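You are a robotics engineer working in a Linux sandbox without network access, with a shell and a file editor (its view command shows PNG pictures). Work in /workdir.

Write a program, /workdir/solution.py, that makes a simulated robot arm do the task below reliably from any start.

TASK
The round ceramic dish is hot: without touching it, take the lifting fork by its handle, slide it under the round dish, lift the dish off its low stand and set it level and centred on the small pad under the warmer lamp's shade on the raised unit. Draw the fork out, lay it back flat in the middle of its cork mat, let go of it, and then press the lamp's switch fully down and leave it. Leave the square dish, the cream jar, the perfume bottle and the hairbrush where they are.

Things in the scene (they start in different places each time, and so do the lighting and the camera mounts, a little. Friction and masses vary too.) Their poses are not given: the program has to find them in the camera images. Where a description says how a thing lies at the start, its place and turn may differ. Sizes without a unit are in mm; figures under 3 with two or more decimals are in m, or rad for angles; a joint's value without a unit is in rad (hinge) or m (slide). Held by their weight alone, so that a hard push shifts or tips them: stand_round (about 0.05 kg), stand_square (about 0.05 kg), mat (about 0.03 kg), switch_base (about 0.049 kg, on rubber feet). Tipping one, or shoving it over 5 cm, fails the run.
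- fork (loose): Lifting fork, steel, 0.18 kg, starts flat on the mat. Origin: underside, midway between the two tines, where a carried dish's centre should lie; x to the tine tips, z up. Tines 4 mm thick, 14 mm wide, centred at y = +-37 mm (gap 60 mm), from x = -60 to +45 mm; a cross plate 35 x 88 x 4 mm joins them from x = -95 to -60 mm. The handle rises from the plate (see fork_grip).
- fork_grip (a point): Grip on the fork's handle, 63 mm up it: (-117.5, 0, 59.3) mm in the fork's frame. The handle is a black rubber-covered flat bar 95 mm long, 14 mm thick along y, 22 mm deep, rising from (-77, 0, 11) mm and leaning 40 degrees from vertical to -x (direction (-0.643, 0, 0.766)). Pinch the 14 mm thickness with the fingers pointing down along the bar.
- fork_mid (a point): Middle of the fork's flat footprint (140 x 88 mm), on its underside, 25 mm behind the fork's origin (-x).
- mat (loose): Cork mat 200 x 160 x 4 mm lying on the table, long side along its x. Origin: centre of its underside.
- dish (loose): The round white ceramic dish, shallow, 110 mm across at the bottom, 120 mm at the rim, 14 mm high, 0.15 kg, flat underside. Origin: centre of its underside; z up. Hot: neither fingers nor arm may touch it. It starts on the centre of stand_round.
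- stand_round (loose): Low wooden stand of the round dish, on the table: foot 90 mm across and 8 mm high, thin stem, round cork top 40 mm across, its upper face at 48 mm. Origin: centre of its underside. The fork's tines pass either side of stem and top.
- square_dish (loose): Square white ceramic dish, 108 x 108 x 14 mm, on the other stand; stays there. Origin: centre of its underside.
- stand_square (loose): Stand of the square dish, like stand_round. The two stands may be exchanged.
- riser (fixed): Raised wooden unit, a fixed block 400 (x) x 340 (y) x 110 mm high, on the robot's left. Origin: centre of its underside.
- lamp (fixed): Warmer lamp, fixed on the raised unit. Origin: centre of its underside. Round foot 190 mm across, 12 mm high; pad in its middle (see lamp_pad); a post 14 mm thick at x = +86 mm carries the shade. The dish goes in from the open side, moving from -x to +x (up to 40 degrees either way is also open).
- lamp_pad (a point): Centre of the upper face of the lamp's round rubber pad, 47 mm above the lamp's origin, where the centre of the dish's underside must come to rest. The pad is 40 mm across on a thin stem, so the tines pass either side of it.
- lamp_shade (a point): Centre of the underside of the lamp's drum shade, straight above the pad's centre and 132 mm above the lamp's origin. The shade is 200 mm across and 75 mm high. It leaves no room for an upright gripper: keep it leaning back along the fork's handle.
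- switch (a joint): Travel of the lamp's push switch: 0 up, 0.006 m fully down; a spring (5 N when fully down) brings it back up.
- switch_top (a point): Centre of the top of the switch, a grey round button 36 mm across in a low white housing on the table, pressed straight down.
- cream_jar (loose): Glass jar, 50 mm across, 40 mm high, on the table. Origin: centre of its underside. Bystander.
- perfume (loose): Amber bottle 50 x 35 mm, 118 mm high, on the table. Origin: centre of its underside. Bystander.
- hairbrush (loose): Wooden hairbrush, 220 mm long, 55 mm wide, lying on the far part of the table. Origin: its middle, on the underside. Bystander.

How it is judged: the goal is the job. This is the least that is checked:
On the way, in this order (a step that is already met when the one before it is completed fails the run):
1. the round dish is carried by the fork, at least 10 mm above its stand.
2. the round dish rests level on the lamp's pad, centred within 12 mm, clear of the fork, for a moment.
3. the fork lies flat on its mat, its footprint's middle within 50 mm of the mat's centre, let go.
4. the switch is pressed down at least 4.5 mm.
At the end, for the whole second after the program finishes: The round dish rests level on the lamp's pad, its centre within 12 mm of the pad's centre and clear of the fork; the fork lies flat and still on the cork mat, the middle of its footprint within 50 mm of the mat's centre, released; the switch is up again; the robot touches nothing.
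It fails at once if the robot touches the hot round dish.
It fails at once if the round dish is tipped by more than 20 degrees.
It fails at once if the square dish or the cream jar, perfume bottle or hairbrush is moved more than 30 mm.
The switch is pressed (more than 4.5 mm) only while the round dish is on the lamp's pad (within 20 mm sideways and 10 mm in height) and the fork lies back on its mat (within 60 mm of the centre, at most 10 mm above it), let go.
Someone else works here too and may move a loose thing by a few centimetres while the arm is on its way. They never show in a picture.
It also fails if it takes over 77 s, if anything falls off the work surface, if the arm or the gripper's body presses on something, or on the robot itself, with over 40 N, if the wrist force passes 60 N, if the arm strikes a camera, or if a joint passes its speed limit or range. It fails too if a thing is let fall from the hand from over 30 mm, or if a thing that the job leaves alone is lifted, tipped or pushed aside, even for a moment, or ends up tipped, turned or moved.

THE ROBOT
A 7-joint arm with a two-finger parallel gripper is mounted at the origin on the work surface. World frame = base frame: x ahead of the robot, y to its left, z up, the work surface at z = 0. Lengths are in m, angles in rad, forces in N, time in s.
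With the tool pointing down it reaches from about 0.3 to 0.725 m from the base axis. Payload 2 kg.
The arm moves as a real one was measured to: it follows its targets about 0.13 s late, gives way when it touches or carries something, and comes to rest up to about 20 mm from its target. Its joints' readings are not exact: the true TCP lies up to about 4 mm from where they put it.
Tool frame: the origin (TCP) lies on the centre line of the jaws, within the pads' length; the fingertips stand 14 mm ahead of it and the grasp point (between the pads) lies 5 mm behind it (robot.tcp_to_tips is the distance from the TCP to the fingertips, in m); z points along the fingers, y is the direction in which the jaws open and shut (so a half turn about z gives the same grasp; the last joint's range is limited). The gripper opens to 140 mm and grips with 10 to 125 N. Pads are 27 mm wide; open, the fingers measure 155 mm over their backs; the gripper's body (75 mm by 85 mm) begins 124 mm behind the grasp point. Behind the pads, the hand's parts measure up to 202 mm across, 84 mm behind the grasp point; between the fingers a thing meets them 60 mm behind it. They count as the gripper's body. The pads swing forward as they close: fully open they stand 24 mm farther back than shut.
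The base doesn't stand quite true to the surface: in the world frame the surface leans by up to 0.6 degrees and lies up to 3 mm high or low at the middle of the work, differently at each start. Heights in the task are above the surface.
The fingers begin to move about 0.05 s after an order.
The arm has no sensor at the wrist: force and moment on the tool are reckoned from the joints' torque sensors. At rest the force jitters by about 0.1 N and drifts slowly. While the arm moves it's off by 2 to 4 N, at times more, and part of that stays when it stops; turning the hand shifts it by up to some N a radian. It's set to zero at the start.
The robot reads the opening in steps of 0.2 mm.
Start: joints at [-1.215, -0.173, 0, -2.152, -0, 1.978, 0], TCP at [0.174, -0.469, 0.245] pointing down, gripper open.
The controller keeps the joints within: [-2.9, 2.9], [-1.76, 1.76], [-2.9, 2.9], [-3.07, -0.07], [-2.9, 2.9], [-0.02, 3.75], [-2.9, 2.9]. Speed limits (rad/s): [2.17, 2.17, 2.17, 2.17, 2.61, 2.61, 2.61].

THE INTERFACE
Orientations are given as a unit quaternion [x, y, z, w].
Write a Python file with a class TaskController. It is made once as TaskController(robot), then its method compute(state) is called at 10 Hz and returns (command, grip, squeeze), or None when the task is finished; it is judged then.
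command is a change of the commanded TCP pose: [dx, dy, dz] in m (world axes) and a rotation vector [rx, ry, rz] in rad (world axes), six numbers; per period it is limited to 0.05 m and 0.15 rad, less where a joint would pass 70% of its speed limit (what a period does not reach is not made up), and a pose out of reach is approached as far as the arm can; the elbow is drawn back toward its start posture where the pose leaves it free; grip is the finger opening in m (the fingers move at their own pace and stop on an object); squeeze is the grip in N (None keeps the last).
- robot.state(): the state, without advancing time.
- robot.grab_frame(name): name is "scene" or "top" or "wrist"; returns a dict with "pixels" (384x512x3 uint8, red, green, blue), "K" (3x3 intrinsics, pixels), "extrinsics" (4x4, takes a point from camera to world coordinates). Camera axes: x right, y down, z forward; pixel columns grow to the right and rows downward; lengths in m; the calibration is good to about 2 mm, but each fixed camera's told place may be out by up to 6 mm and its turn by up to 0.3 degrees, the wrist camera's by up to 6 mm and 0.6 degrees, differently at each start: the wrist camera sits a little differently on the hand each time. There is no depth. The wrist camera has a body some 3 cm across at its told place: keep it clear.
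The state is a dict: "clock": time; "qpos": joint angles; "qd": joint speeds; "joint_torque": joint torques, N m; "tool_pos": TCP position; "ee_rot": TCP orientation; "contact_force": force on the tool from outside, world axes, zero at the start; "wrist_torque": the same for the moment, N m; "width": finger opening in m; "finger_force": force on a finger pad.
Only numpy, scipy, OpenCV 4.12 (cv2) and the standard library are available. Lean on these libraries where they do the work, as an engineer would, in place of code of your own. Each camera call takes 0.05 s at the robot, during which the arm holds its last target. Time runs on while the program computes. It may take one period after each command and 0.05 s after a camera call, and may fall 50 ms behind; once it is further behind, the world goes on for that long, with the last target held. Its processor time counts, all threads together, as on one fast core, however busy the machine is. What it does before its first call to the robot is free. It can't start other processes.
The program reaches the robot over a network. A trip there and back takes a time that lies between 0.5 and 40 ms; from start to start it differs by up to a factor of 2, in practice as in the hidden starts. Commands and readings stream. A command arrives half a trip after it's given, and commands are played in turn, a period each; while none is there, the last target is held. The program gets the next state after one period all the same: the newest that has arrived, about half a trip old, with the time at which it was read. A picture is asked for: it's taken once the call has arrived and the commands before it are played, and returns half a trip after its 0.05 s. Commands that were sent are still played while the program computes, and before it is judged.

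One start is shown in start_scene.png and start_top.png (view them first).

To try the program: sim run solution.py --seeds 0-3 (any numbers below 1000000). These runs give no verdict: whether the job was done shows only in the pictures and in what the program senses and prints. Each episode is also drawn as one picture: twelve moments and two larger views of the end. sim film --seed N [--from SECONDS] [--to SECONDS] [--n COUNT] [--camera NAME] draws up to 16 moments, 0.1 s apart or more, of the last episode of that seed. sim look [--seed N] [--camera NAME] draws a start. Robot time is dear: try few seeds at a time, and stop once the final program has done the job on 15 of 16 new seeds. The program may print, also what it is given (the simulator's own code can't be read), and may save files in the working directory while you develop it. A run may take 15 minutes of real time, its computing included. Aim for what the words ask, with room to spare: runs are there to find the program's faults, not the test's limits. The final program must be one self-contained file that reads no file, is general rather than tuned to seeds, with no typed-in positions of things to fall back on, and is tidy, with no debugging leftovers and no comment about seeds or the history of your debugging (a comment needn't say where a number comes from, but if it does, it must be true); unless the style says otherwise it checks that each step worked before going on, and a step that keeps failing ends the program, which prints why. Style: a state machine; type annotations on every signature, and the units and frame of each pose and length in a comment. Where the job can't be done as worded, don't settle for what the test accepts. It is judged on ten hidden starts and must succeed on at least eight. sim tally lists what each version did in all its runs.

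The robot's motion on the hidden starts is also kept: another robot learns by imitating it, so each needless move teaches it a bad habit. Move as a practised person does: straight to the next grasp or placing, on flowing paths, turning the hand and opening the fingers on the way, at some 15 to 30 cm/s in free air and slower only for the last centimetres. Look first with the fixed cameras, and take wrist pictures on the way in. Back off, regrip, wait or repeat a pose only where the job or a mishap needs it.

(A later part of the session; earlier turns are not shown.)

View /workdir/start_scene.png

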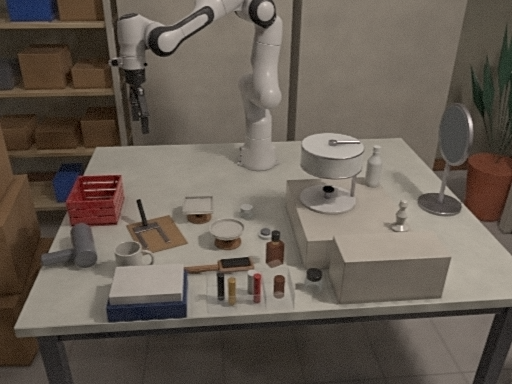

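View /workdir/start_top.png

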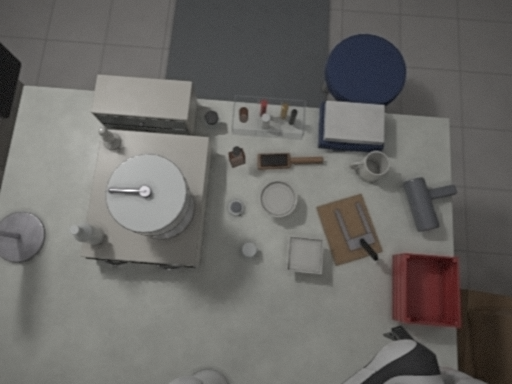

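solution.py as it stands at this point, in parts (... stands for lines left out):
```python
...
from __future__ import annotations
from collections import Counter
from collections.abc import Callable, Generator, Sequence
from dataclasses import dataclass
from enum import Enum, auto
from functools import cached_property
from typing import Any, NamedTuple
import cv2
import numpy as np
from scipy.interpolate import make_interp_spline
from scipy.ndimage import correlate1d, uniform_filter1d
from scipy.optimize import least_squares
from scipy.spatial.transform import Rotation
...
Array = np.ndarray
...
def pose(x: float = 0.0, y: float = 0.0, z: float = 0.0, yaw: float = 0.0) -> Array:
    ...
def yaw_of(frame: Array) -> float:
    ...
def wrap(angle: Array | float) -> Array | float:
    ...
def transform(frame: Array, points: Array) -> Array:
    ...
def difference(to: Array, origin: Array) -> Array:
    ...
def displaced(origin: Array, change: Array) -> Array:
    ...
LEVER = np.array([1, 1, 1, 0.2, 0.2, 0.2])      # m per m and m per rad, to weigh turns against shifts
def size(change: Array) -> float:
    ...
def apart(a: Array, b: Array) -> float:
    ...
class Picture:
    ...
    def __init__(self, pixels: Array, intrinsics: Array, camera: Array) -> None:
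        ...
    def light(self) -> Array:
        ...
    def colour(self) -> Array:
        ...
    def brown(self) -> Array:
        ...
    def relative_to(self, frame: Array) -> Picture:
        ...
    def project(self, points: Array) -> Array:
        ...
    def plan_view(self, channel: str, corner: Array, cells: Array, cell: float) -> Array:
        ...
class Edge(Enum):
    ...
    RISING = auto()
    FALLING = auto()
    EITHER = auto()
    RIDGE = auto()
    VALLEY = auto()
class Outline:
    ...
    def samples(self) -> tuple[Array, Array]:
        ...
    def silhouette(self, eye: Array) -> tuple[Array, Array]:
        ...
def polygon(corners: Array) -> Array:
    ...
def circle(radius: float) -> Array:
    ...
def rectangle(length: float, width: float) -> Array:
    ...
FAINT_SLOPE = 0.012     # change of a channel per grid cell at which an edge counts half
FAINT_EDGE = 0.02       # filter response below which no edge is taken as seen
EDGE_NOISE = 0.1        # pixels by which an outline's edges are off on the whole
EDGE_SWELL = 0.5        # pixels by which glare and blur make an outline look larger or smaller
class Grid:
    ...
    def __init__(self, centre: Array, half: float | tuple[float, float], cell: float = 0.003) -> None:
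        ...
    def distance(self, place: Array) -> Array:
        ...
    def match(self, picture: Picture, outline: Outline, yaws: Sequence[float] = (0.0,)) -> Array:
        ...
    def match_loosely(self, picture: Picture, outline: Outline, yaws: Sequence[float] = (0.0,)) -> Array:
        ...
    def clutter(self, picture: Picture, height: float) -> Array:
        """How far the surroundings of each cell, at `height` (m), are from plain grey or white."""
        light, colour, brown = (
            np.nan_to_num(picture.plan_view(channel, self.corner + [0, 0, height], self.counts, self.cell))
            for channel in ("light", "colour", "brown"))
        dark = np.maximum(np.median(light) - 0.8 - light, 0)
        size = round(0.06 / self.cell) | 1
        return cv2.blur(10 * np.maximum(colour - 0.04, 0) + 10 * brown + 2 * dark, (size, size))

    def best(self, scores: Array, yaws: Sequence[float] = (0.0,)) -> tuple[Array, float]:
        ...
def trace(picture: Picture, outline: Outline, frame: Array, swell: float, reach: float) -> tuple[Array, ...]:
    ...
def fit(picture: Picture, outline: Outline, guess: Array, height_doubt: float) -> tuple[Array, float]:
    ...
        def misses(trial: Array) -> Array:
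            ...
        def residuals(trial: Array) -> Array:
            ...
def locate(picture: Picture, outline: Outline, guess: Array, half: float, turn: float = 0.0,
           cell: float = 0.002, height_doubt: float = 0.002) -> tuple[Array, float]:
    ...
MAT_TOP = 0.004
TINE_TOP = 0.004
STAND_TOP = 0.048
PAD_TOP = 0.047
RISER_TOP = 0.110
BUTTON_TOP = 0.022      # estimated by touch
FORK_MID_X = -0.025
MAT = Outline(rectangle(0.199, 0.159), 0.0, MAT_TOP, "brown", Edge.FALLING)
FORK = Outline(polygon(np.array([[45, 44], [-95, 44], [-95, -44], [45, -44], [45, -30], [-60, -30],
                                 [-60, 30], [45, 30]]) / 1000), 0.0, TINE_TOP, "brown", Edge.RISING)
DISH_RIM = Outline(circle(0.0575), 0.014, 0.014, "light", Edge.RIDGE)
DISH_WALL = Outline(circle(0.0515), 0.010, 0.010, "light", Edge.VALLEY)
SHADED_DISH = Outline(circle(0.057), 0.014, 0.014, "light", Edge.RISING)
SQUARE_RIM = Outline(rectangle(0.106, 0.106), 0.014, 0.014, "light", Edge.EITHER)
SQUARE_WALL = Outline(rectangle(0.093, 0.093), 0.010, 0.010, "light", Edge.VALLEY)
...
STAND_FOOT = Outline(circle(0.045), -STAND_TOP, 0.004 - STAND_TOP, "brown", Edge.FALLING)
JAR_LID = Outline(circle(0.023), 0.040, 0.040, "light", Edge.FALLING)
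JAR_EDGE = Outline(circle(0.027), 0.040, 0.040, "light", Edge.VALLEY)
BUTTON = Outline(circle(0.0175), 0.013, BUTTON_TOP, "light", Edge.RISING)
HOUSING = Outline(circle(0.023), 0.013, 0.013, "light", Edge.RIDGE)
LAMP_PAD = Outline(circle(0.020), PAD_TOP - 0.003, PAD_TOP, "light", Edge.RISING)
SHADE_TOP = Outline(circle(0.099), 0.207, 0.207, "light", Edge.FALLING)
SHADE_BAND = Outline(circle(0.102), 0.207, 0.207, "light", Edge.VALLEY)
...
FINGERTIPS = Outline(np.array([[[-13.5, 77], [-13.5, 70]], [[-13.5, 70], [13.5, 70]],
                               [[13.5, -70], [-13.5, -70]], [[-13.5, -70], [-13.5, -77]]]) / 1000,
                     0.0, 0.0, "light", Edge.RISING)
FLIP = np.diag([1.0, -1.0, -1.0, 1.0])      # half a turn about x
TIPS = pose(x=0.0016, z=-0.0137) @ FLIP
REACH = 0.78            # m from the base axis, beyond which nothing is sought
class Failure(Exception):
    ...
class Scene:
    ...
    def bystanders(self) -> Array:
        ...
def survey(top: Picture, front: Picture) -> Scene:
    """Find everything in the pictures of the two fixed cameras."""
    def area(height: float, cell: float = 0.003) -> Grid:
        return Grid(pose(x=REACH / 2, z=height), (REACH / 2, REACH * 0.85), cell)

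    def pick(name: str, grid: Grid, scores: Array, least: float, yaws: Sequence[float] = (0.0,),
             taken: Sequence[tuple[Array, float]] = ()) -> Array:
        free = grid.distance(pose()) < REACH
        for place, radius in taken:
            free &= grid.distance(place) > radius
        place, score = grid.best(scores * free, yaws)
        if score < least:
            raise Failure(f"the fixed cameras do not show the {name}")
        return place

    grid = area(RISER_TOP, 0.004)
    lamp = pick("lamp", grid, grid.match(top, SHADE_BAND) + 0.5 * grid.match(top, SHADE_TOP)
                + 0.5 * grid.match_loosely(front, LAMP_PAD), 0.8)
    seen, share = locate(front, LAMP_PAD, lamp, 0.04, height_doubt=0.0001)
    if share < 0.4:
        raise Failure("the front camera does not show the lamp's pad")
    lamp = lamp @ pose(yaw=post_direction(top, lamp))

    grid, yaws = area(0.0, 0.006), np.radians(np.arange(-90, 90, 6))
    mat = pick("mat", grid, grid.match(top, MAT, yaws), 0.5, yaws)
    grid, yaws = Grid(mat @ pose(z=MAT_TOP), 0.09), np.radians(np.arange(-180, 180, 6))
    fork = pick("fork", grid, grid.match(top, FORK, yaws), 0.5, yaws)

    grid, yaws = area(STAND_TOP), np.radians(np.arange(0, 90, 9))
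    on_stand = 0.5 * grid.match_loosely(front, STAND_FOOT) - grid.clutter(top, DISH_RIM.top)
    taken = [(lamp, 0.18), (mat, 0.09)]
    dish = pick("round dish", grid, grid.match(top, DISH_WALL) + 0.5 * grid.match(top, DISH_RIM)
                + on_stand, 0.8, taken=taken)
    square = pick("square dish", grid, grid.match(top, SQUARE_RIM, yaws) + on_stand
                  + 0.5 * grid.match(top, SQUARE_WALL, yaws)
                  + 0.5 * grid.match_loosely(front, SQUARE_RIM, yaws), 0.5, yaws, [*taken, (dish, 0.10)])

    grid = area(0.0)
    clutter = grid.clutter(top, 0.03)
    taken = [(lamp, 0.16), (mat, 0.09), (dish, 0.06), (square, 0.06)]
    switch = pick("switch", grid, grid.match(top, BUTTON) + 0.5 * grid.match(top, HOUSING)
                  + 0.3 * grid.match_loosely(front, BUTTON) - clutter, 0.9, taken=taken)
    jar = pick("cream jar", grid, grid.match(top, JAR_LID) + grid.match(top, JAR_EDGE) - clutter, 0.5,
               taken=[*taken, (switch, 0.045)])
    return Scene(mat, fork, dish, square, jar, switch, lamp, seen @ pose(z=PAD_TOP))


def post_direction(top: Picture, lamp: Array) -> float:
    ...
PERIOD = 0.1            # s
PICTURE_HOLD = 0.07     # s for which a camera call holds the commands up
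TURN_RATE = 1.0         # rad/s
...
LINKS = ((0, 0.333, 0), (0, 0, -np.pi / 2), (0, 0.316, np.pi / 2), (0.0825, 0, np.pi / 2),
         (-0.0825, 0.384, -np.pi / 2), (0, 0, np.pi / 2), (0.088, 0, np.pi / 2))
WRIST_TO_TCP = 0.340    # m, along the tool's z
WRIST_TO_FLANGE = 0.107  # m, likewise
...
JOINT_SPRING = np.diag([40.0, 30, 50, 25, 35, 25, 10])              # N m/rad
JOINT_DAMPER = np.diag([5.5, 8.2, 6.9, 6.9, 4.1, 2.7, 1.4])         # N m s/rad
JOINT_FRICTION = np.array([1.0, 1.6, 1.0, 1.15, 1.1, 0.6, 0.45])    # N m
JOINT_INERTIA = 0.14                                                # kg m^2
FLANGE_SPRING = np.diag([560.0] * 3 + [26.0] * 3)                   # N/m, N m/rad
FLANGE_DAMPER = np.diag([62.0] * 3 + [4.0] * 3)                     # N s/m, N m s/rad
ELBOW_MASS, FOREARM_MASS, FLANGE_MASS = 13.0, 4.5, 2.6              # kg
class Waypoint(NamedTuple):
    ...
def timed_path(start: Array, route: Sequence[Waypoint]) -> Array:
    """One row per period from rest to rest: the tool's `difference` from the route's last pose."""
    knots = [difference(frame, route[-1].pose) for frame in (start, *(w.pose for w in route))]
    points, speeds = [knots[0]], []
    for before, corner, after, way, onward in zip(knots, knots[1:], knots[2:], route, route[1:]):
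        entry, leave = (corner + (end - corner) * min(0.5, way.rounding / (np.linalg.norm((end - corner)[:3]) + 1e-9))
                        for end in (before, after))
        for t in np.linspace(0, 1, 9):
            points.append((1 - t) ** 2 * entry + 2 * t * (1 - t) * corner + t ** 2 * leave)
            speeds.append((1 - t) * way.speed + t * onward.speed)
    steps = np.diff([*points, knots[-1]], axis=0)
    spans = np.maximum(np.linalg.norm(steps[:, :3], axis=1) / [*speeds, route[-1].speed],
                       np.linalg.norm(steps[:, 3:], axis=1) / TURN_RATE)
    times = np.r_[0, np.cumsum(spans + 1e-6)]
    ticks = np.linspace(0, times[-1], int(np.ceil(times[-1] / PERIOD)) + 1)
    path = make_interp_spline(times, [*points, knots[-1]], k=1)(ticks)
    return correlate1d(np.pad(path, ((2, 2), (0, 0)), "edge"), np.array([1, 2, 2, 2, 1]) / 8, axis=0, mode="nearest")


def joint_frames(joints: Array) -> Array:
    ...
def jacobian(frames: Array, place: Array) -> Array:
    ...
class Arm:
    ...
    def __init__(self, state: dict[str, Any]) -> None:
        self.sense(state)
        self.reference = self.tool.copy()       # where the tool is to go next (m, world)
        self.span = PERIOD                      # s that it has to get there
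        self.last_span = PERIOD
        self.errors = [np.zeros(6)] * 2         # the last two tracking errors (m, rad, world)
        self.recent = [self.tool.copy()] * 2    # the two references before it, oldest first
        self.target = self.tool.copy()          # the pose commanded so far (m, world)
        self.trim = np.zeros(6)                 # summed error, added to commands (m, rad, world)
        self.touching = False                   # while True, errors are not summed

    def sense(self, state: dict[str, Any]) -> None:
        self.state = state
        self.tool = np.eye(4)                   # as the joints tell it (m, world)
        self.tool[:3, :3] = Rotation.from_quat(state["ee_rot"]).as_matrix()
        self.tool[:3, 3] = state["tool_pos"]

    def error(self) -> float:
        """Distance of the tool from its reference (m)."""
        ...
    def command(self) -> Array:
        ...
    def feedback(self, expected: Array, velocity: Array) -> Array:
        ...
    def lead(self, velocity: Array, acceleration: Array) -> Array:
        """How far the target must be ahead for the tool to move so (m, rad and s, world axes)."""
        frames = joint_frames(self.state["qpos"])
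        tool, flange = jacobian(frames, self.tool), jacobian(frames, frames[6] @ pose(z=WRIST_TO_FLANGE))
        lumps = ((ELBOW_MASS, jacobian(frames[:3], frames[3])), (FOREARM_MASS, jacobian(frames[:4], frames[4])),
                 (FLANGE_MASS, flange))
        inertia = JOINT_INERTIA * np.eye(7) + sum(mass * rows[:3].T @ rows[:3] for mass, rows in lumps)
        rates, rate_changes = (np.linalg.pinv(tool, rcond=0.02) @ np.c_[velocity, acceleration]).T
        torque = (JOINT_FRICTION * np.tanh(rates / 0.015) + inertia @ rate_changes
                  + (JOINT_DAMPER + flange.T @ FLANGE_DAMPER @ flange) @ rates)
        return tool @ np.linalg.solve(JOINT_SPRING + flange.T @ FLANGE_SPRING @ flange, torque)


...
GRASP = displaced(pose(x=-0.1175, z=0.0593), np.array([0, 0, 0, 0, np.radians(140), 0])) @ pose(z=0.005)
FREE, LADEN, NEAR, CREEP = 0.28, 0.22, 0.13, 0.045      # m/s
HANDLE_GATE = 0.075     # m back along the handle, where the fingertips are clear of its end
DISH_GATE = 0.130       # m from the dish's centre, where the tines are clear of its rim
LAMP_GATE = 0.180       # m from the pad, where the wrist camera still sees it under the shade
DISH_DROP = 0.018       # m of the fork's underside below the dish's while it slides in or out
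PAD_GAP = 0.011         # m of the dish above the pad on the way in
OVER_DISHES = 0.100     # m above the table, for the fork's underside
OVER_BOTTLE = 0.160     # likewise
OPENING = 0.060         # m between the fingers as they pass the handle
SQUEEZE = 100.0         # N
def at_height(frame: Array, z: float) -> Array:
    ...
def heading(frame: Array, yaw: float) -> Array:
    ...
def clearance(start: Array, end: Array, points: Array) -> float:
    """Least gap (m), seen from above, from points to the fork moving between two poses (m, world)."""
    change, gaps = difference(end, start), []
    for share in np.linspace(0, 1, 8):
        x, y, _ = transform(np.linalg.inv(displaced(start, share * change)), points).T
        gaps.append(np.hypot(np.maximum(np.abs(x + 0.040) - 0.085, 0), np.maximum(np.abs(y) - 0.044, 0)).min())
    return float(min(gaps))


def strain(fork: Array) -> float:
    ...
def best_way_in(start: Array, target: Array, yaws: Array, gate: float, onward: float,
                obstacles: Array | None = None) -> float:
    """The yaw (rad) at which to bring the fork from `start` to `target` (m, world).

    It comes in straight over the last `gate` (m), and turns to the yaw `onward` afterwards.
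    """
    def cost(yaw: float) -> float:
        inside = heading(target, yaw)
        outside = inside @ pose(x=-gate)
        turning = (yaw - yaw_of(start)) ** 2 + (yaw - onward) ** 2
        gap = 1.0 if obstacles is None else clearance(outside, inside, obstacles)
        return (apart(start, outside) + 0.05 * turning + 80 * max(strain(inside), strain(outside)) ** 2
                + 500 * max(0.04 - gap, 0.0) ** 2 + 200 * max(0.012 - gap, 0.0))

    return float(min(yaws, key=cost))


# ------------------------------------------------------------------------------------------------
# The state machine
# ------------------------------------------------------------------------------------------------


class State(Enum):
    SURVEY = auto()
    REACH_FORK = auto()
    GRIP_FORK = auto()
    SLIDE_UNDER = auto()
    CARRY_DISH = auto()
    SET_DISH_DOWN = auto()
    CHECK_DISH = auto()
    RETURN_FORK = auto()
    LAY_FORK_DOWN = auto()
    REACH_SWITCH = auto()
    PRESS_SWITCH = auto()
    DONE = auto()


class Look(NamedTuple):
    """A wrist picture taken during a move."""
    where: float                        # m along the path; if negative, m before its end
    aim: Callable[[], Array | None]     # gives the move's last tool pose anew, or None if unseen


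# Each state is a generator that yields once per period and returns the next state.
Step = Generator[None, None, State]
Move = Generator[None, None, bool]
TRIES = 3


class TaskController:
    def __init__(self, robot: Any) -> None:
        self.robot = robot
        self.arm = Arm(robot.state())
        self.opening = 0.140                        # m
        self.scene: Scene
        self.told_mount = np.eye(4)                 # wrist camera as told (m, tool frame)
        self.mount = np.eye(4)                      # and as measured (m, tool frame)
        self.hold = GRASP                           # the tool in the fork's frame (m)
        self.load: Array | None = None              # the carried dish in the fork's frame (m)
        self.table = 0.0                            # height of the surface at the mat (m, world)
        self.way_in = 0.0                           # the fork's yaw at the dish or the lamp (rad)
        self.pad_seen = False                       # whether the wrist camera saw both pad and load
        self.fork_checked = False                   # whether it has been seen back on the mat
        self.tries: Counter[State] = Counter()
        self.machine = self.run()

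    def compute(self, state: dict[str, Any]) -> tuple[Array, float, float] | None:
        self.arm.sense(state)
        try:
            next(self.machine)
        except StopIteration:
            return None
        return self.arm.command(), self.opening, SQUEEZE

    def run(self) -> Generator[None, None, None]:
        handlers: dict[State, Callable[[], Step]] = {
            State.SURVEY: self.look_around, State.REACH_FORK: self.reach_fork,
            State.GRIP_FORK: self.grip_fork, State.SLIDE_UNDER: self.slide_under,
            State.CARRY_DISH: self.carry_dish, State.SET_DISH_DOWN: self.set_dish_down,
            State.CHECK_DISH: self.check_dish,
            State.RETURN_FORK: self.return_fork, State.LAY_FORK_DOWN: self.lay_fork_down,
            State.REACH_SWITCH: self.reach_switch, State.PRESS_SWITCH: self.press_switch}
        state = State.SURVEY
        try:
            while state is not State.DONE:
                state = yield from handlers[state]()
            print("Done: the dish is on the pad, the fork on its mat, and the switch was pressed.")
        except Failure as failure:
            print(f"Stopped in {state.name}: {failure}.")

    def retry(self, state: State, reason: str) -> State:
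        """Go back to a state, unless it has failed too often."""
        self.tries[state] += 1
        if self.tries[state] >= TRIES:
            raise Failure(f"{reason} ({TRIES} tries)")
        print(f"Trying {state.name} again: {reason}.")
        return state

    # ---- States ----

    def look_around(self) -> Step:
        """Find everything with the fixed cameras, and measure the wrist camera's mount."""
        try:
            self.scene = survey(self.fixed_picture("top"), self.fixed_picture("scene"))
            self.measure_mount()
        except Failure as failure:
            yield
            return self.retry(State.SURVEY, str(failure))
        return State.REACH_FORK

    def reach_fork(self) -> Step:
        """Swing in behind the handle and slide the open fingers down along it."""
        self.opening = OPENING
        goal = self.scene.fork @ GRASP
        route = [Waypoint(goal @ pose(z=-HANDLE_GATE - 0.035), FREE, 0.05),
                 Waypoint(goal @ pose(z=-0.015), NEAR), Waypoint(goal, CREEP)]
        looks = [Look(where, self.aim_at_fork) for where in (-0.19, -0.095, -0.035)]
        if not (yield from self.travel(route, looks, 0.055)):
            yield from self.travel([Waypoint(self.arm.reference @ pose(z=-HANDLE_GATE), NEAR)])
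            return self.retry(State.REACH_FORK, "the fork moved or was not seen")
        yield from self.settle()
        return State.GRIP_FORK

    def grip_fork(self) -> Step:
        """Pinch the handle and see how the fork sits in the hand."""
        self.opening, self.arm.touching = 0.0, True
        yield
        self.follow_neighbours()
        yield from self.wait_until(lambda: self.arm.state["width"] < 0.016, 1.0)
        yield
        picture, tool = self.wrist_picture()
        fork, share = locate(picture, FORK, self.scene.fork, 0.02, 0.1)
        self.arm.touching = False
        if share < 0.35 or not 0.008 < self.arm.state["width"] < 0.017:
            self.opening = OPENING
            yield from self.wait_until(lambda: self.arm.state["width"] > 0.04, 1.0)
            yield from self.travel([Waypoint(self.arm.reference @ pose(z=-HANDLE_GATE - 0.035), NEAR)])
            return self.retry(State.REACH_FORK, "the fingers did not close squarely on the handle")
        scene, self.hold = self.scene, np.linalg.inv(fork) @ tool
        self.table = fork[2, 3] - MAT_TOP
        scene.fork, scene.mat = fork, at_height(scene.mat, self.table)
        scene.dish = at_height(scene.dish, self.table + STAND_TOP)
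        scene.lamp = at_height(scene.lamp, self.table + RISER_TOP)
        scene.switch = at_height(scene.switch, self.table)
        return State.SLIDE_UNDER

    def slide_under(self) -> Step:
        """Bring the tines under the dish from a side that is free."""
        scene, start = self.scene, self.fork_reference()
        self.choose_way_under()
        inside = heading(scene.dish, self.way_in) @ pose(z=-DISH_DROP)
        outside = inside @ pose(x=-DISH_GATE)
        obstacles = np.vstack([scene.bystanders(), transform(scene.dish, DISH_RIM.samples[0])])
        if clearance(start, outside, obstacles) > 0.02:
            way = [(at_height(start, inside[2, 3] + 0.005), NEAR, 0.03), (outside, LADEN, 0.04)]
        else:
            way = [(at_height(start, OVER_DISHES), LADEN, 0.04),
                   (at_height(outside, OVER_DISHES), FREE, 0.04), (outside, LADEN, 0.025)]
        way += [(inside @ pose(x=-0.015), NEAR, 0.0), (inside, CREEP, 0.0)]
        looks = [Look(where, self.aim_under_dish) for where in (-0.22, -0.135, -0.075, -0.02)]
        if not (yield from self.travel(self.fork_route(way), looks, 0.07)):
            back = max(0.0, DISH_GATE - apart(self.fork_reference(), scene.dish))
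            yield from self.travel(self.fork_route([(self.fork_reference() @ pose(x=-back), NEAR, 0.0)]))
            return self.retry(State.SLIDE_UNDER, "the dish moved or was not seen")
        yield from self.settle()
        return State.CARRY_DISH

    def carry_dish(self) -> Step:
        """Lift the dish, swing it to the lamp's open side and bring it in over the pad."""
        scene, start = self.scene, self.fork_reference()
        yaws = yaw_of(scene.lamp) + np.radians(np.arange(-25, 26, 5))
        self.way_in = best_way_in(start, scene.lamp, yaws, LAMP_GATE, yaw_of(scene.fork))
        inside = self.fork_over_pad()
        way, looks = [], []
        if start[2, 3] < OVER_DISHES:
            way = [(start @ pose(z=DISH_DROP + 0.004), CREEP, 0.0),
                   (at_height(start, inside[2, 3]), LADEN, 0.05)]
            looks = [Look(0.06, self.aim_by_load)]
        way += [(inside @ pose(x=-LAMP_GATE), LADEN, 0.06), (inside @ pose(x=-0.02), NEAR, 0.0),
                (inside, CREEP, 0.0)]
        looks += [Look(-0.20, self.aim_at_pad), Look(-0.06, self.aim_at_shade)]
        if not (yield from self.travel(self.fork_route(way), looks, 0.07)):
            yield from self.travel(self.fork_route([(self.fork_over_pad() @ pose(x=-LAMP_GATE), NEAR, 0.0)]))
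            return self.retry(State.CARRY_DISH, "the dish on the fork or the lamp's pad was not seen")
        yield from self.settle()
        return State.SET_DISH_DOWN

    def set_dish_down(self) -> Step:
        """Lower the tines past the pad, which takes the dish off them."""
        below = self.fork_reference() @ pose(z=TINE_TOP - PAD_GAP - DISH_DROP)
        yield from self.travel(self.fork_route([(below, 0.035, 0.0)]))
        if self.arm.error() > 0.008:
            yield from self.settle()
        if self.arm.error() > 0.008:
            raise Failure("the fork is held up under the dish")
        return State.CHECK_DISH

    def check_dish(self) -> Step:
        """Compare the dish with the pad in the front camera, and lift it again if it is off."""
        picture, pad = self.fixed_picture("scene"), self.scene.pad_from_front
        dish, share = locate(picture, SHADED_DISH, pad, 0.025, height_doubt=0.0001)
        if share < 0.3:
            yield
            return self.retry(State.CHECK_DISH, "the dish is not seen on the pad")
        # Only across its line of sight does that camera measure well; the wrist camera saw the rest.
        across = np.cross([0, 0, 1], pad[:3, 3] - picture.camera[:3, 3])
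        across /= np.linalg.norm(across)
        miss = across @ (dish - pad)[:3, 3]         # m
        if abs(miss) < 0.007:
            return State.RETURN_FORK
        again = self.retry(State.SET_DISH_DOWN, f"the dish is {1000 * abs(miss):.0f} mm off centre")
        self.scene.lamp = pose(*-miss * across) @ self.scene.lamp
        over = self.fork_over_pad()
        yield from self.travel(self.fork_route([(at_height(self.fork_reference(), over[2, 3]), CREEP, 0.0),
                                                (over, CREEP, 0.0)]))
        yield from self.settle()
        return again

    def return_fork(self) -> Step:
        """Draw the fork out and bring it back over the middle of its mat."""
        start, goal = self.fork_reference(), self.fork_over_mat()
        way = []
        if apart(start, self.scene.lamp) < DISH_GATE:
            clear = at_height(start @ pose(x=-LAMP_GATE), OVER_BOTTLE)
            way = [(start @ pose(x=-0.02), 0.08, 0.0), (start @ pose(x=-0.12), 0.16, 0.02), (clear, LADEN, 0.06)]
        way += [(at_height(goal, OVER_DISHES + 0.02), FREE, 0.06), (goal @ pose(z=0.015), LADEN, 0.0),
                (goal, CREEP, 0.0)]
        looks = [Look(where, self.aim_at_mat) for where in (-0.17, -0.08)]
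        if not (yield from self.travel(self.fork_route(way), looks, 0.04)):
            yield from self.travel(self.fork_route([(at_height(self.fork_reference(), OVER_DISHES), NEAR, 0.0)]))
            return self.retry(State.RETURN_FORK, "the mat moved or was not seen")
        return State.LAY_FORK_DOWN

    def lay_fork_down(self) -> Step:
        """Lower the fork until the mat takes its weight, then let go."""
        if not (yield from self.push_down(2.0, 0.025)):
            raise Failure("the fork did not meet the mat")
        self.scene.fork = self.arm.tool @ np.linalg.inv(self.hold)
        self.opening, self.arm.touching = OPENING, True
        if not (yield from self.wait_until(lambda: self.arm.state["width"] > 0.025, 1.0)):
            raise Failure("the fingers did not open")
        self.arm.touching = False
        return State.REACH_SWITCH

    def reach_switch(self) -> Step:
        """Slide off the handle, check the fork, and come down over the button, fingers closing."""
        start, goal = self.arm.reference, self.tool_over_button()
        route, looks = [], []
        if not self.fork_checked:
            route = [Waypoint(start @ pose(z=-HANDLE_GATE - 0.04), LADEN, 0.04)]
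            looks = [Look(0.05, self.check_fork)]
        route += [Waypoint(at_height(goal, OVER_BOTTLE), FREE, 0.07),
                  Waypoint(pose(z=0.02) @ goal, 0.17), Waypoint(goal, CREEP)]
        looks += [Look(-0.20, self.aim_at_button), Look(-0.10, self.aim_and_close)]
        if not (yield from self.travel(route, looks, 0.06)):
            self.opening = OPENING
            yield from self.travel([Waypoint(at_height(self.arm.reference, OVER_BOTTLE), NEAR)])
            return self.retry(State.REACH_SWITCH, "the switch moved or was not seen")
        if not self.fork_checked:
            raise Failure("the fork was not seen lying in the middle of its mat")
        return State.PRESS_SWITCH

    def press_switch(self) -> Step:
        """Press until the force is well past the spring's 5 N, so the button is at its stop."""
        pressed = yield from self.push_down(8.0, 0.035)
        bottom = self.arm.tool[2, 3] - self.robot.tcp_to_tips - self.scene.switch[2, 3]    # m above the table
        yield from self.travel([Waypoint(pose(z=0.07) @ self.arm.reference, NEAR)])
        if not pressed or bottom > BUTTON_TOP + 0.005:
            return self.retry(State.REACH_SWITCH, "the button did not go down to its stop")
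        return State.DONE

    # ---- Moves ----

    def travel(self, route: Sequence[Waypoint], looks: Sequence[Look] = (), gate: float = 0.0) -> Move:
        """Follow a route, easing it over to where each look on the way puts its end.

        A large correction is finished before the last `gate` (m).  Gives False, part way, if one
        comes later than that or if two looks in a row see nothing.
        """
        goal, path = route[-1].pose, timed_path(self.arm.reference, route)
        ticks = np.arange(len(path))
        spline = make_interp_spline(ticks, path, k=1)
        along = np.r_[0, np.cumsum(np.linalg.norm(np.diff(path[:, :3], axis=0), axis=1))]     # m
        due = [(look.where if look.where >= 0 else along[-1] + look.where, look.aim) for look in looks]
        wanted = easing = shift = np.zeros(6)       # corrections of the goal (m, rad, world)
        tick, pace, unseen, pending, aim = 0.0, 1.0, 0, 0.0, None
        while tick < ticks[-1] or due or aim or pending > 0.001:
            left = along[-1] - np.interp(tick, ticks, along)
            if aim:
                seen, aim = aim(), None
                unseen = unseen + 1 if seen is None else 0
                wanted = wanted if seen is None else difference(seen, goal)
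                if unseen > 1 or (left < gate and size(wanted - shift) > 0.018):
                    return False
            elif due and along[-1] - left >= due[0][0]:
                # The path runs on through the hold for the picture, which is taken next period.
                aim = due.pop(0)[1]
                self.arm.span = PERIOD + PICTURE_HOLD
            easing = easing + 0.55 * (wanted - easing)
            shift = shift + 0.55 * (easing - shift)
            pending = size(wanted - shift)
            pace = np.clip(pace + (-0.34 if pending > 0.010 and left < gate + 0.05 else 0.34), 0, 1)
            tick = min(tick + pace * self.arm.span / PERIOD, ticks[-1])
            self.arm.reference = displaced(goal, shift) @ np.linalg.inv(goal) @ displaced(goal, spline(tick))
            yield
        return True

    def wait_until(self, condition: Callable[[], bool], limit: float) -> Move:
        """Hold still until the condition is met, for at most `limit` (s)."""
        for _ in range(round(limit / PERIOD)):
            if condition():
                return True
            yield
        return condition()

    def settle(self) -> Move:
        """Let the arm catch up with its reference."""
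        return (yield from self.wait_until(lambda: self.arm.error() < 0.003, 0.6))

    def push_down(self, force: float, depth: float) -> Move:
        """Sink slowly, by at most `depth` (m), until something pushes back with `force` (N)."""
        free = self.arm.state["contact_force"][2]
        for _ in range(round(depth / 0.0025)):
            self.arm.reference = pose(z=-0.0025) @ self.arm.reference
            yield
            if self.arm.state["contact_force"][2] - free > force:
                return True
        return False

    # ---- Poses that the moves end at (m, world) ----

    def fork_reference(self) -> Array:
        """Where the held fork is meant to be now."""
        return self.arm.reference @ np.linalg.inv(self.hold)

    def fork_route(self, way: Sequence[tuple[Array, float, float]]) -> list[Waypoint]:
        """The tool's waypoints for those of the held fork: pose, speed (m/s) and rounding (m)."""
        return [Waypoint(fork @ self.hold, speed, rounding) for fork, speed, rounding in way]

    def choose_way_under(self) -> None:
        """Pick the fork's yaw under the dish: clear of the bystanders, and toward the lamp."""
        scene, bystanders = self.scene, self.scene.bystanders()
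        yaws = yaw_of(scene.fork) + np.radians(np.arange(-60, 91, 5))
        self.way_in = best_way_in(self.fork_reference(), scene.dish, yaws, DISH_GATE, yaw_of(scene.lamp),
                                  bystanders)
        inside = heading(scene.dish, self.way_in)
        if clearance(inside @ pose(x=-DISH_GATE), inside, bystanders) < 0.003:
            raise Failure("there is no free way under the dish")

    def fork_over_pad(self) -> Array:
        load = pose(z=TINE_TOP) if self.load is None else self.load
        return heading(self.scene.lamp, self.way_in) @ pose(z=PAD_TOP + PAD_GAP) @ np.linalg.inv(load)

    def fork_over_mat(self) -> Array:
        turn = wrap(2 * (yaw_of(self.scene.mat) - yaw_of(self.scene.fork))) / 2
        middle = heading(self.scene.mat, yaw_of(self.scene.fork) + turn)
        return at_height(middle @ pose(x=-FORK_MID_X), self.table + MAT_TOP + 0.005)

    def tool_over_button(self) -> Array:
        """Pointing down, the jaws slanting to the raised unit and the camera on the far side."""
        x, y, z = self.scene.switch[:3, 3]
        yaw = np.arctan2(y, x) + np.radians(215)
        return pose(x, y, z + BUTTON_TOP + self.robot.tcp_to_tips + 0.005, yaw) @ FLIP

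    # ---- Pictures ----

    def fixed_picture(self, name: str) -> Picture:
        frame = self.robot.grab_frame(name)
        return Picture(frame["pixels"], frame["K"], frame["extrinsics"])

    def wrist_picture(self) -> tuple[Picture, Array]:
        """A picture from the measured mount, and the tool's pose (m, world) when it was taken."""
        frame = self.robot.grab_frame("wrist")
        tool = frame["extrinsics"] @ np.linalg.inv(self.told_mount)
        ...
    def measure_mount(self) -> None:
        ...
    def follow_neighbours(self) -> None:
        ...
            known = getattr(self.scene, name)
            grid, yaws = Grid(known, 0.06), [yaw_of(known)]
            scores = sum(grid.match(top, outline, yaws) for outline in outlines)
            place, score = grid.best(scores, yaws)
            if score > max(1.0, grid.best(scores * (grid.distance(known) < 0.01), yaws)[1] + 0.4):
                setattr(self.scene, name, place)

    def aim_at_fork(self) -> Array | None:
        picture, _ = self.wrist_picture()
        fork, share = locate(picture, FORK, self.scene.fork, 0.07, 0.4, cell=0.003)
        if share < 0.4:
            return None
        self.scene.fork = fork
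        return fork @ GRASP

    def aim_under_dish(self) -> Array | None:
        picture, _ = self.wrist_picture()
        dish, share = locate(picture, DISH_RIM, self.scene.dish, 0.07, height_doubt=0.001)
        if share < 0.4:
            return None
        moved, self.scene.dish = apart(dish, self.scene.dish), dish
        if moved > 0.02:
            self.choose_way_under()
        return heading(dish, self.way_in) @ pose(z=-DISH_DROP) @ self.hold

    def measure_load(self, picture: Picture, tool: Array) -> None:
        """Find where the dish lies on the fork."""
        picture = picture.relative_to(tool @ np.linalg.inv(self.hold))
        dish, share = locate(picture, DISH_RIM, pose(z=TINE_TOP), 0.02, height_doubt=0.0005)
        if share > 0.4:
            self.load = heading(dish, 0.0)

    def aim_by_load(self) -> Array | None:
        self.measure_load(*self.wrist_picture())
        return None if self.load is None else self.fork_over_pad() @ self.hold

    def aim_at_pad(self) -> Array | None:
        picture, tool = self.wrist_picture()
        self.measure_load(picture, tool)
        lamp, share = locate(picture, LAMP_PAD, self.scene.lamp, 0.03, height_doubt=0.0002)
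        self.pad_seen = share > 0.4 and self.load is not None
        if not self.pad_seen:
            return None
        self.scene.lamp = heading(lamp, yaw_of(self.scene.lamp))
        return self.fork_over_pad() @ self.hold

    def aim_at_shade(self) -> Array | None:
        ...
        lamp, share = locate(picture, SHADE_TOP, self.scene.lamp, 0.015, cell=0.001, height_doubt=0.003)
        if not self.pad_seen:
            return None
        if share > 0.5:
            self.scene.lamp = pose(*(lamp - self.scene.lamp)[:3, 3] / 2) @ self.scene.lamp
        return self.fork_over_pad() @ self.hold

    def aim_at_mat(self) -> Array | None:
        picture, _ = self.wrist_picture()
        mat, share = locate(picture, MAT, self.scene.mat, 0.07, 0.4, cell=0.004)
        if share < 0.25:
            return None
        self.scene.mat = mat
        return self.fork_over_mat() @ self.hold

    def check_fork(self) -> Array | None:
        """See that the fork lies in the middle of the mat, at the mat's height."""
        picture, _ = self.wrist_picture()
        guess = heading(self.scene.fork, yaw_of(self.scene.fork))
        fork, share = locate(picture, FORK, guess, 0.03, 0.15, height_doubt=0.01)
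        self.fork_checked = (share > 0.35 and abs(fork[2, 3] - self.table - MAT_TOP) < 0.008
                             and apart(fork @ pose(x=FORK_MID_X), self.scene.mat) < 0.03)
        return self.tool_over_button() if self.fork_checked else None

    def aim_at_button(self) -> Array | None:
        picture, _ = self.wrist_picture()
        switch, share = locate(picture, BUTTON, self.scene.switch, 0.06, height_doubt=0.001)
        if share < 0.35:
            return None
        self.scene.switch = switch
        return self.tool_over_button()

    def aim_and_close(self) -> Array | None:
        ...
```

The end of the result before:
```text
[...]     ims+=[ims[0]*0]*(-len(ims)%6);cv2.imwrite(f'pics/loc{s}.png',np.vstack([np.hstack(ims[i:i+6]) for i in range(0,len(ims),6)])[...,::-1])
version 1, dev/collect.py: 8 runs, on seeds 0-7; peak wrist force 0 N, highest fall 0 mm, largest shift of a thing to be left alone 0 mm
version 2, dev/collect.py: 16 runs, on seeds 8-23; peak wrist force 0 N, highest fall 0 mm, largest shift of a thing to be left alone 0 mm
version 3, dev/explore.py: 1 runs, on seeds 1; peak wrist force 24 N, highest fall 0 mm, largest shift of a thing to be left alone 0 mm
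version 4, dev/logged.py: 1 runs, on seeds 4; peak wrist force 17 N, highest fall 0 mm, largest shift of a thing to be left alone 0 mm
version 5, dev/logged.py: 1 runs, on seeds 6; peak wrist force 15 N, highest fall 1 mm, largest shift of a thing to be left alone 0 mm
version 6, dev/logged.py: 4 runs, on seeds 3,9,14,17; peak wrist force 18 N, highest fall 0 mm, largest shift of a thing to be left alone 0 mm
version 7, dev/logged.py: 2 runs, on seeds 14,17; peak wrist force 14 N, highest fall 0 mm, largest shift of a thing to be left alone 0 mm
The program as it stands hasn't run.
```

```bash
cd /workdir && cat > /tmp/e.py <<'EOF'
s=open('solution.py').read()
def rep(a,b):
    global s
    assert s.count(a)==1,(s.count(a),a)
    s=s.replace(a,b)
rep('''        size = round(0.06 / self.cell) | 1
        return cv2.blur(10 * np.maximum(colour - 0.04, 0) + 10 * brown + 2 * dark, (size, size))''','''        window = round(0.06 / self.cell) | 1
        return cv2.blur(10 * np.maximum(colour - 0.04, 0) + 10 * brown + 2 * dark, (window, window))''')
rep('''        self.span = PERIOD                      # s that it has to get there
        self.last_span = PERIOD
        self.errors = [np.zeros(6)] * 2         # the last two tracking errors (m, rad, world)
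        self.recent = [self.tool.copy()] * 2    # the two references before it, oldest first
''','''        self.recent = [self.tool.copy()] * 2    # the two references before it, oldest first
        self.span = PERIOD                      # s from the last reference to the next
        self.last_span = PERIOD                 # s between the two recent ones
        self.errors = [np.zeros(6)] * 2         # the last two tracking errors (m, rad, world)
''')
rep('''    def sense(self, state: dict[str, Any]) -> None:
''','''    def sense(self, state: dict[str, Any]) -> None:
        """Take in the robot's newest state."""
''')
rep('''    jar = pick("cream jar", grid, grid.match(top, JAR_LID) + grid.match(top, JAR_EDGE) - clutter, 0.5,
''','''    # The glass jar can be faint.  It is only something to steer round, so the best match will do.
    jar = pick("cream jar", grid, grid.match(top, JAR_LID) + grid.match(top, JAR_EDGE) - clutter, 0.0,
''')
rep('''    def area(height: float, cell: float = 0.003) -> Grid:
''','''    def area(height: float, cell: float = 0.003) -> Grid:
        """The work area at `height` (m, world), in steps of `cell` (m)."""
''')
rep('''             taken: Sequence[tuple[Array, float]] = ()) -> Array:
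''','''             taken: Sequence[tuple[Array, float]] = ()) -> Array:
        """The best place (m, world) within reach, outside the radius (m) of each `taken` pose."""
''')
rep('''        entry, leave = (corner + (end - corner) * min(0.5, way.rounding / (np.linalg.norm((end - corner)[:3]) + 1e-9))
                        for end in (before, after))
''','''        entry, leave = (corner + leg * min(0.5, way.rounding / (np.linalg.norm(leg[:3]) + 1e-9))
                        for leg in (before - corner, after - corner))
''')
rep('''    path = make_interp_spline(times, [*points, knots[-1]], k=1)(ticks)
    return correlate1d(np.pad(path, ((2, 2), (0, 0)), "edge"), np.array([1, 2, 2, 2, 1]) / 8, axis=0, mode="nearest")
''','''    path = np.pad(make_interp_spline(times, [*points, knots[-1]], k=1)(ticks), ((2, 2), (0, 0)), "edge")
    return correlate1d(path, np.array([1, 2, 2, 2, 1]) / 8, axis=0, mode="nearest")
''')
rep('''        lumps = ((ELBOW_MASS, jacobian(frames[:3], frames[3])), (FOREARM_MASS, jacobian(frames[:4], frames[4])),
                 (FLANGE_MASS, flange))
''','''        lumps = ((ELBOW_MASS, jacobian(frames[:3], frames[3])),
                 (FOREARM_MASS, jacobian(frames[:4], frames[4])), (FLANGE_MASS, flange))
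''')
rep('''        gaps.append(np.hypot(np.maximum(np.abs(x + 0.040) - 0.085, 0), np.maximum(np.abs(y) - 0.044, 0)).min())
''','''        beyond = np.maximum([np.abs(x + 0.040) - 0.085, np.abs(y) - 0.044], 0)      # m, past its outline
        gaps.append(np.hypot(*beyond).min())
''')
rep('''class TaskController:
''','''class TaskController:
    """Runs the job as a state machine; each state checks its result and names the next state."""

''')
rep('''    def compute(self, state: dict[str, Any]) -> tuple[Array, float, float] | None:
''','''    def compute(self, state: dict[str, Any]) -> tuple[Array, float, float] | None:
        """One period: change of pose (m, rad, world axes), opening (m), grip (N); None at the end."""
''')
rep('''    def run(self) -> Generator[None, None, None]:
''','''    def run(self) -> Generator[None, None, None]:
        """Go from state to state until the job is done or has failed."""
''')
rep('''            State.CHECK_DISH: self.check_dish,
            State.RETURN_FORK: self.return_fork, State.LAY_FORK_DOWN: self.lay_fork_down,
            State.REACH_SWITCH: self.reach_switch, State.PRESS_SWITCH: self.press_switch}''','''            State.CHECK_DISH: self.check_dish, State.RETURN_FORK: self.return_fork,
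            State.LAY_FORK_DOWN: self.lay_fork_down, State.REACH_SWITCH: self.reach_switch,
            State.PRESS_SWITCH: self.press_switch}''')
rep('''            way = [(start @ pose(x=-0.02), 0.08, 0.0), (start @ pose(x=-0.12), 0.16, 0.02), (clear, LADEN, 0.06)]
''','''            way = [(start @ pose(x=-0.02), 0.08, 0.0), (start @ pose(x=-0.12), 0.16, 0.02),
                   (clear, LADEN, 0.06)]
''')
rep('''            yield from self.travel(self.fork_route([(at_height(self.fork_reference(), OVER_DISHES), NEAR, 0.0)]))
''','''            above = at_height(self.fork_reference(), OVER_DISHES)
            yield from self.travel(self.fork_route([(above, NEAR, 0.0)]))
''')
rep('''        if not self.fork_checked:
            route = [Waypoint(start @ pose(z=-HANDLE_GATE - 0.04), LADEN, 0.04)]
            looks = [Look(0.05, self.check_fork)]
''','''        if not self.tries[State.REACH_SWITCH]:
            route = [Waypoint(start @ pose(z=-HANDLE_GATE - 0.04), LADEN, 0.04)]
            looks = [Look(0.05, self.look_back)]
''')
rep('''        if not self.fork_checked:
            raise Failure("the fork was not seen lying in the middle of its mat")
''','''        if not (self.fork_checked or self.fork_lies_on_mat(self.fixed_picture("top"))):
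            raise Failure("the fork was not seen lying in the middle of its mat")
''')
rep('''    def fork_over_pad(self) -> Array:
''','''    def fork_over_pad(self) -> Array:
        """The fork with its dish centred just above the pad."""
''')
rep('''    def fork_over_mat(self) -> Array:
''','''    def fork_over_mat(self) -> Array:
        """The fork just above the middle of the mat, along its long side."""
''')
rep('''    # ---- Pictures ----

    def fixed_picture(self, name: str) -> Picture:
''','''    # ---- Pictures ----

    def fixed_picture(self, name: str) -> Picture:
        """A picture from the camera's told pose (m, world)."""
''')
a=s.index('    def measure_load(');b=s.index('    def aim_by_load(');ml=s[a:b];s=s[:a]+s[b:]
a=s.index('    def check_fork(');b=s.index('    def aim_at_button(')
s=s[:a]+'''    def look_back(self) -> Array:
        """Check the fork as the hand leaves it; the way to the button stays as it is."""
        self.fork_checked = self.fork_lies_on_mat(self.wrist_picture()[0])
        return self.tool_over_button()

'''+s[b:]
rep('''    def aim_at_fork(self) -> Array | None:
''',ml+'''    def fork_lies_on_mat(self, picture: Picture) -> bool:
        """Whether the fork is seen in the middle of the mat, at the mat's height."""
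        guess = heading(self.scene.fork, yaw_of(self.scene.fork))
        fork, share = locate(picture, FORK, guess, 0.03, 0.15, height_doubt=0.01)
        return (share > 0.35 and abs(fork[2, 3] - self.table - MAT_TOP) < 0.008
                and apart(fork @ pose(x=FORK_MID_X), self.scene.mat) < 0.03)

    # ---- Looks on the way: each gives the tool's last pose anew (m, world), or None if unseen ----

    def aim_at_fork(self) -> Array | None:
        """The grasp on the fork as it lies now."""
''')
rep('''        """Find where the dish lies on the fork."""''','''        """Find where the dish lies on the fork, in a picture taken with the tool at `tool` (m, world)."""''')
rep('''    def aim_under_dish(self) -> Array | None:
''','''    def aim_under_dish(self) -> Array | None:
        """The tines centred under the dish as it stands now."""
''')
rep('''    def aim_by_load(self) -> Array | None:
''','''    def aim_by_load(self) -> Array | None:
        """See that the dish has come up with the fork, and allow for where it lies on it."""
''')
rep('''    def aim_at_pad(self) -> Array | None:
''','''    def aim_at_pad(self) -> Array | None:
        """The dish over the pad, both seen in one picture."""
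''')
rep('''    def aim_at_mat(self) -> Array | None:
''','''    def aim_at_mat(self) -> Array | None:
        """The fork over the mat as it lies now."""
''')
rep('''    def aim_at_button(self) -> Array | None:
''','''    def aim_at_button(self) -> Array | None:
        """The fingertips over the button as it stands now."""
''')
open('solution.py','w').write(s)
EOF
python3 /tmp/e.py && awk 'length>110{print FILENAME":"FNR": "length}' solution.py; python3 -m pyflakes solution.py 2>&1 | head; cat dev/t3.py | head -40; cat dev/moved.py dev/t9.py
```

```bash
cd /workdir && cat > dev/margin.py <<'EOF'
import sys,pickle,glob;sys.path.insert(0,'.')
from solution import *
import solution as S
ob=Grid.best
R=[]
def best(s,sc,yaws=(0.,)):
    p,v=ob(s,sc,yaws)
    if sc.shape[1]>150:
        _,v2=ob(s,sc*(s.distance(p)>0.04),yaws);R.append((v,v2))
    return p,v
Grid.best=best
print('lamp mat dish square switch jar')
for f in sys.argv[1:]:
    L=pickle.load(open(f,'rb'))
    P={}
    if 'pics' in L:
        for p in L['pics']: P.setdefault(p['name'],p)
    else: P=L
    R.clear();survey(*[Picture(P[n]['pixels'],P[n]['K'],P[n]['extrinsics']) for n in('top','scene')])
    print(f,' | '.join('%.2f %.2f'%r for r in R))
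EOF
python3 dev/margin.py data/s{0..23}.pkl
```

```text
import sys,pickle,time;sys.path.insert(0,'.');sys.path.insert(0,'dev')
import p1
from solution import *
D=pickle.load(open('/tmp/D.pkl','rb'));print(GRASP.round(3))
for s in range(24):
    d=pickle.load(open(f'data/s{s}.pkl','rb'));t,c=[Picture(d[n][0]['pixels'],d[n][0]['K'],d[n][0]['extrinsics']) for n in('top','scene')]
    t0=time.time();S=survey(t,c);t1=time.time()
    y=best_way_in(S.fork,S.dish,yaw_of(S.fork)+np.radians(np.arange(-60,91,5)),DISH_GATE,yaw_of(S.lamp),S.bystanders());I=heading(S.dish,y);O=I@pose(x=-DISH_GATE);t2=time.time()
    y2=best_way_in(I,S.lamp,yaw_of(S.lamp)+np.radians(np.arange(-25,26,5)),LAMP_GATE,yaw_of(S.fork))
    print(s,'%.2f %.3f'%(t1-t0,t2-t1),[n for n in vars(D[s][2]) if apart(getattr(S,n),getattr(D[s][2],n))>.02],'yaw fork %.0f dish %.0f lamp %.0f/%.0f'%tuple(np.degrees([yaw_of(S.fork),y,y2,yaw_of(S.lamp)])),'clear %.3f strain %.3f %.3f low %.3f'%(clearance(O,I,S.bystanders()),max(strain(I),strain(O)),strain(heading(S.lamp,y2)),clearance(S.fork,O,np.vstack([S.bystanders(),transform(S.dish,DISH_RIM.samples[0])]))))
# compares the first and last top pictures: what has moved (mm, deg)
import sys,pickle;sys.path.insert(0,'.')
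from solution import *
np.set_printoptions(precision=1,suppress=True,linewidth=250)
ims=[]
for s in sys.argv[1:]:
    L=pickle.load(open(f'data/r{s}.pkl','rb'));g=lambda n:[Picture(f['pixels'],f['K'],f['extrinsics']) for f in L['pics'] if f['name']==n];T,F=g('top'),g('scene');S=survey(T[0],F[0])
    print(s,{k:round(apart(getattr(S,k),L['scene'][k])*1e3) for k in('mat','dish','square','jar','switch')},'fork',round(apart(S.fork,[c for c in L['loc'] if c['who']=='grip_fork'][0]['F'])*1e3))
    G=Grid(pose(.56,-.14,.03),(.24,.37),.0016);v=[G_.plan_view('light',G.corner,G.counts,G.cell) for G_ in(T[0],T[-1])];m=np.nanmedian(v[0]);v=[np.nan_to_num((x-m)*160+150).clip(0,255).astype(np.uint8).T[::-1,::-1] for x in v]
    im=np.ascontiguousarray(np.dstack([v[0],v[1],v[1]]));cv2.putText(im,s,(4,20),0,.7,(255,255,0),2);ims.append(im)
ims+=[ims[0]*0]*(-len(ims)%4);cv2.imwrite('pics/b.png',np.vstack([np.hstack(ims[i:i+4]) for i in range(0,len(ims),4)])[...,::-1])
import sys,pickle;sys.path.insert(0,'.')
from solution import *
np.set_printoptions(precision=1,suppress=True,linewidth=250,sign=' ',floatmode='fixed')
for s in sys.argv[1:]:
    L=pickle.load(open(f'data/r{s}.pkl','rb'));fs=[f for f in L['pics'] if f['name']=='scene'];S=[Picture(f['pixels'],f['K'],f['extrinsics']) for f in fs]
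    g=heading(at_height(L['scene']['lamp'],.11),0);pads=[locate(S[0],LAMP_PAD,pose(d,d)@g,.04,height_doubt=1e-4) for d in(0,.0007,.0013)]
    P=pads[0][0]@pose(z=PAD_TOP);r=(P[:3,3]-S[0].camera[:3,3])[:2];r/=np.linalg.norm(r);B=np.array([r,[r[1],-r[0]]])
    print(s,end='')
    ds=[locate(p,SHADED_DISH,P,.025,height_doubt=1e-4) for p in S[1:]];print('  dish along/cross',[(B@(d-P)[:2,3]*1e3,round(q,2)) for d,q in ds])
```

```text
lamp mat dish square switch jar
Traceback (most recent call last):
  File "/workdir/dev/margin.py", line 19, in <module>
    R.clear();survey(*[Picture(P[n]['pixels'],P[n]['K'],P[n]['extrinsics']) for n in('top','scene')])
                               ~~~~^^^^^^^^^^
TypeError: list indices must be integers or slices, not str
```

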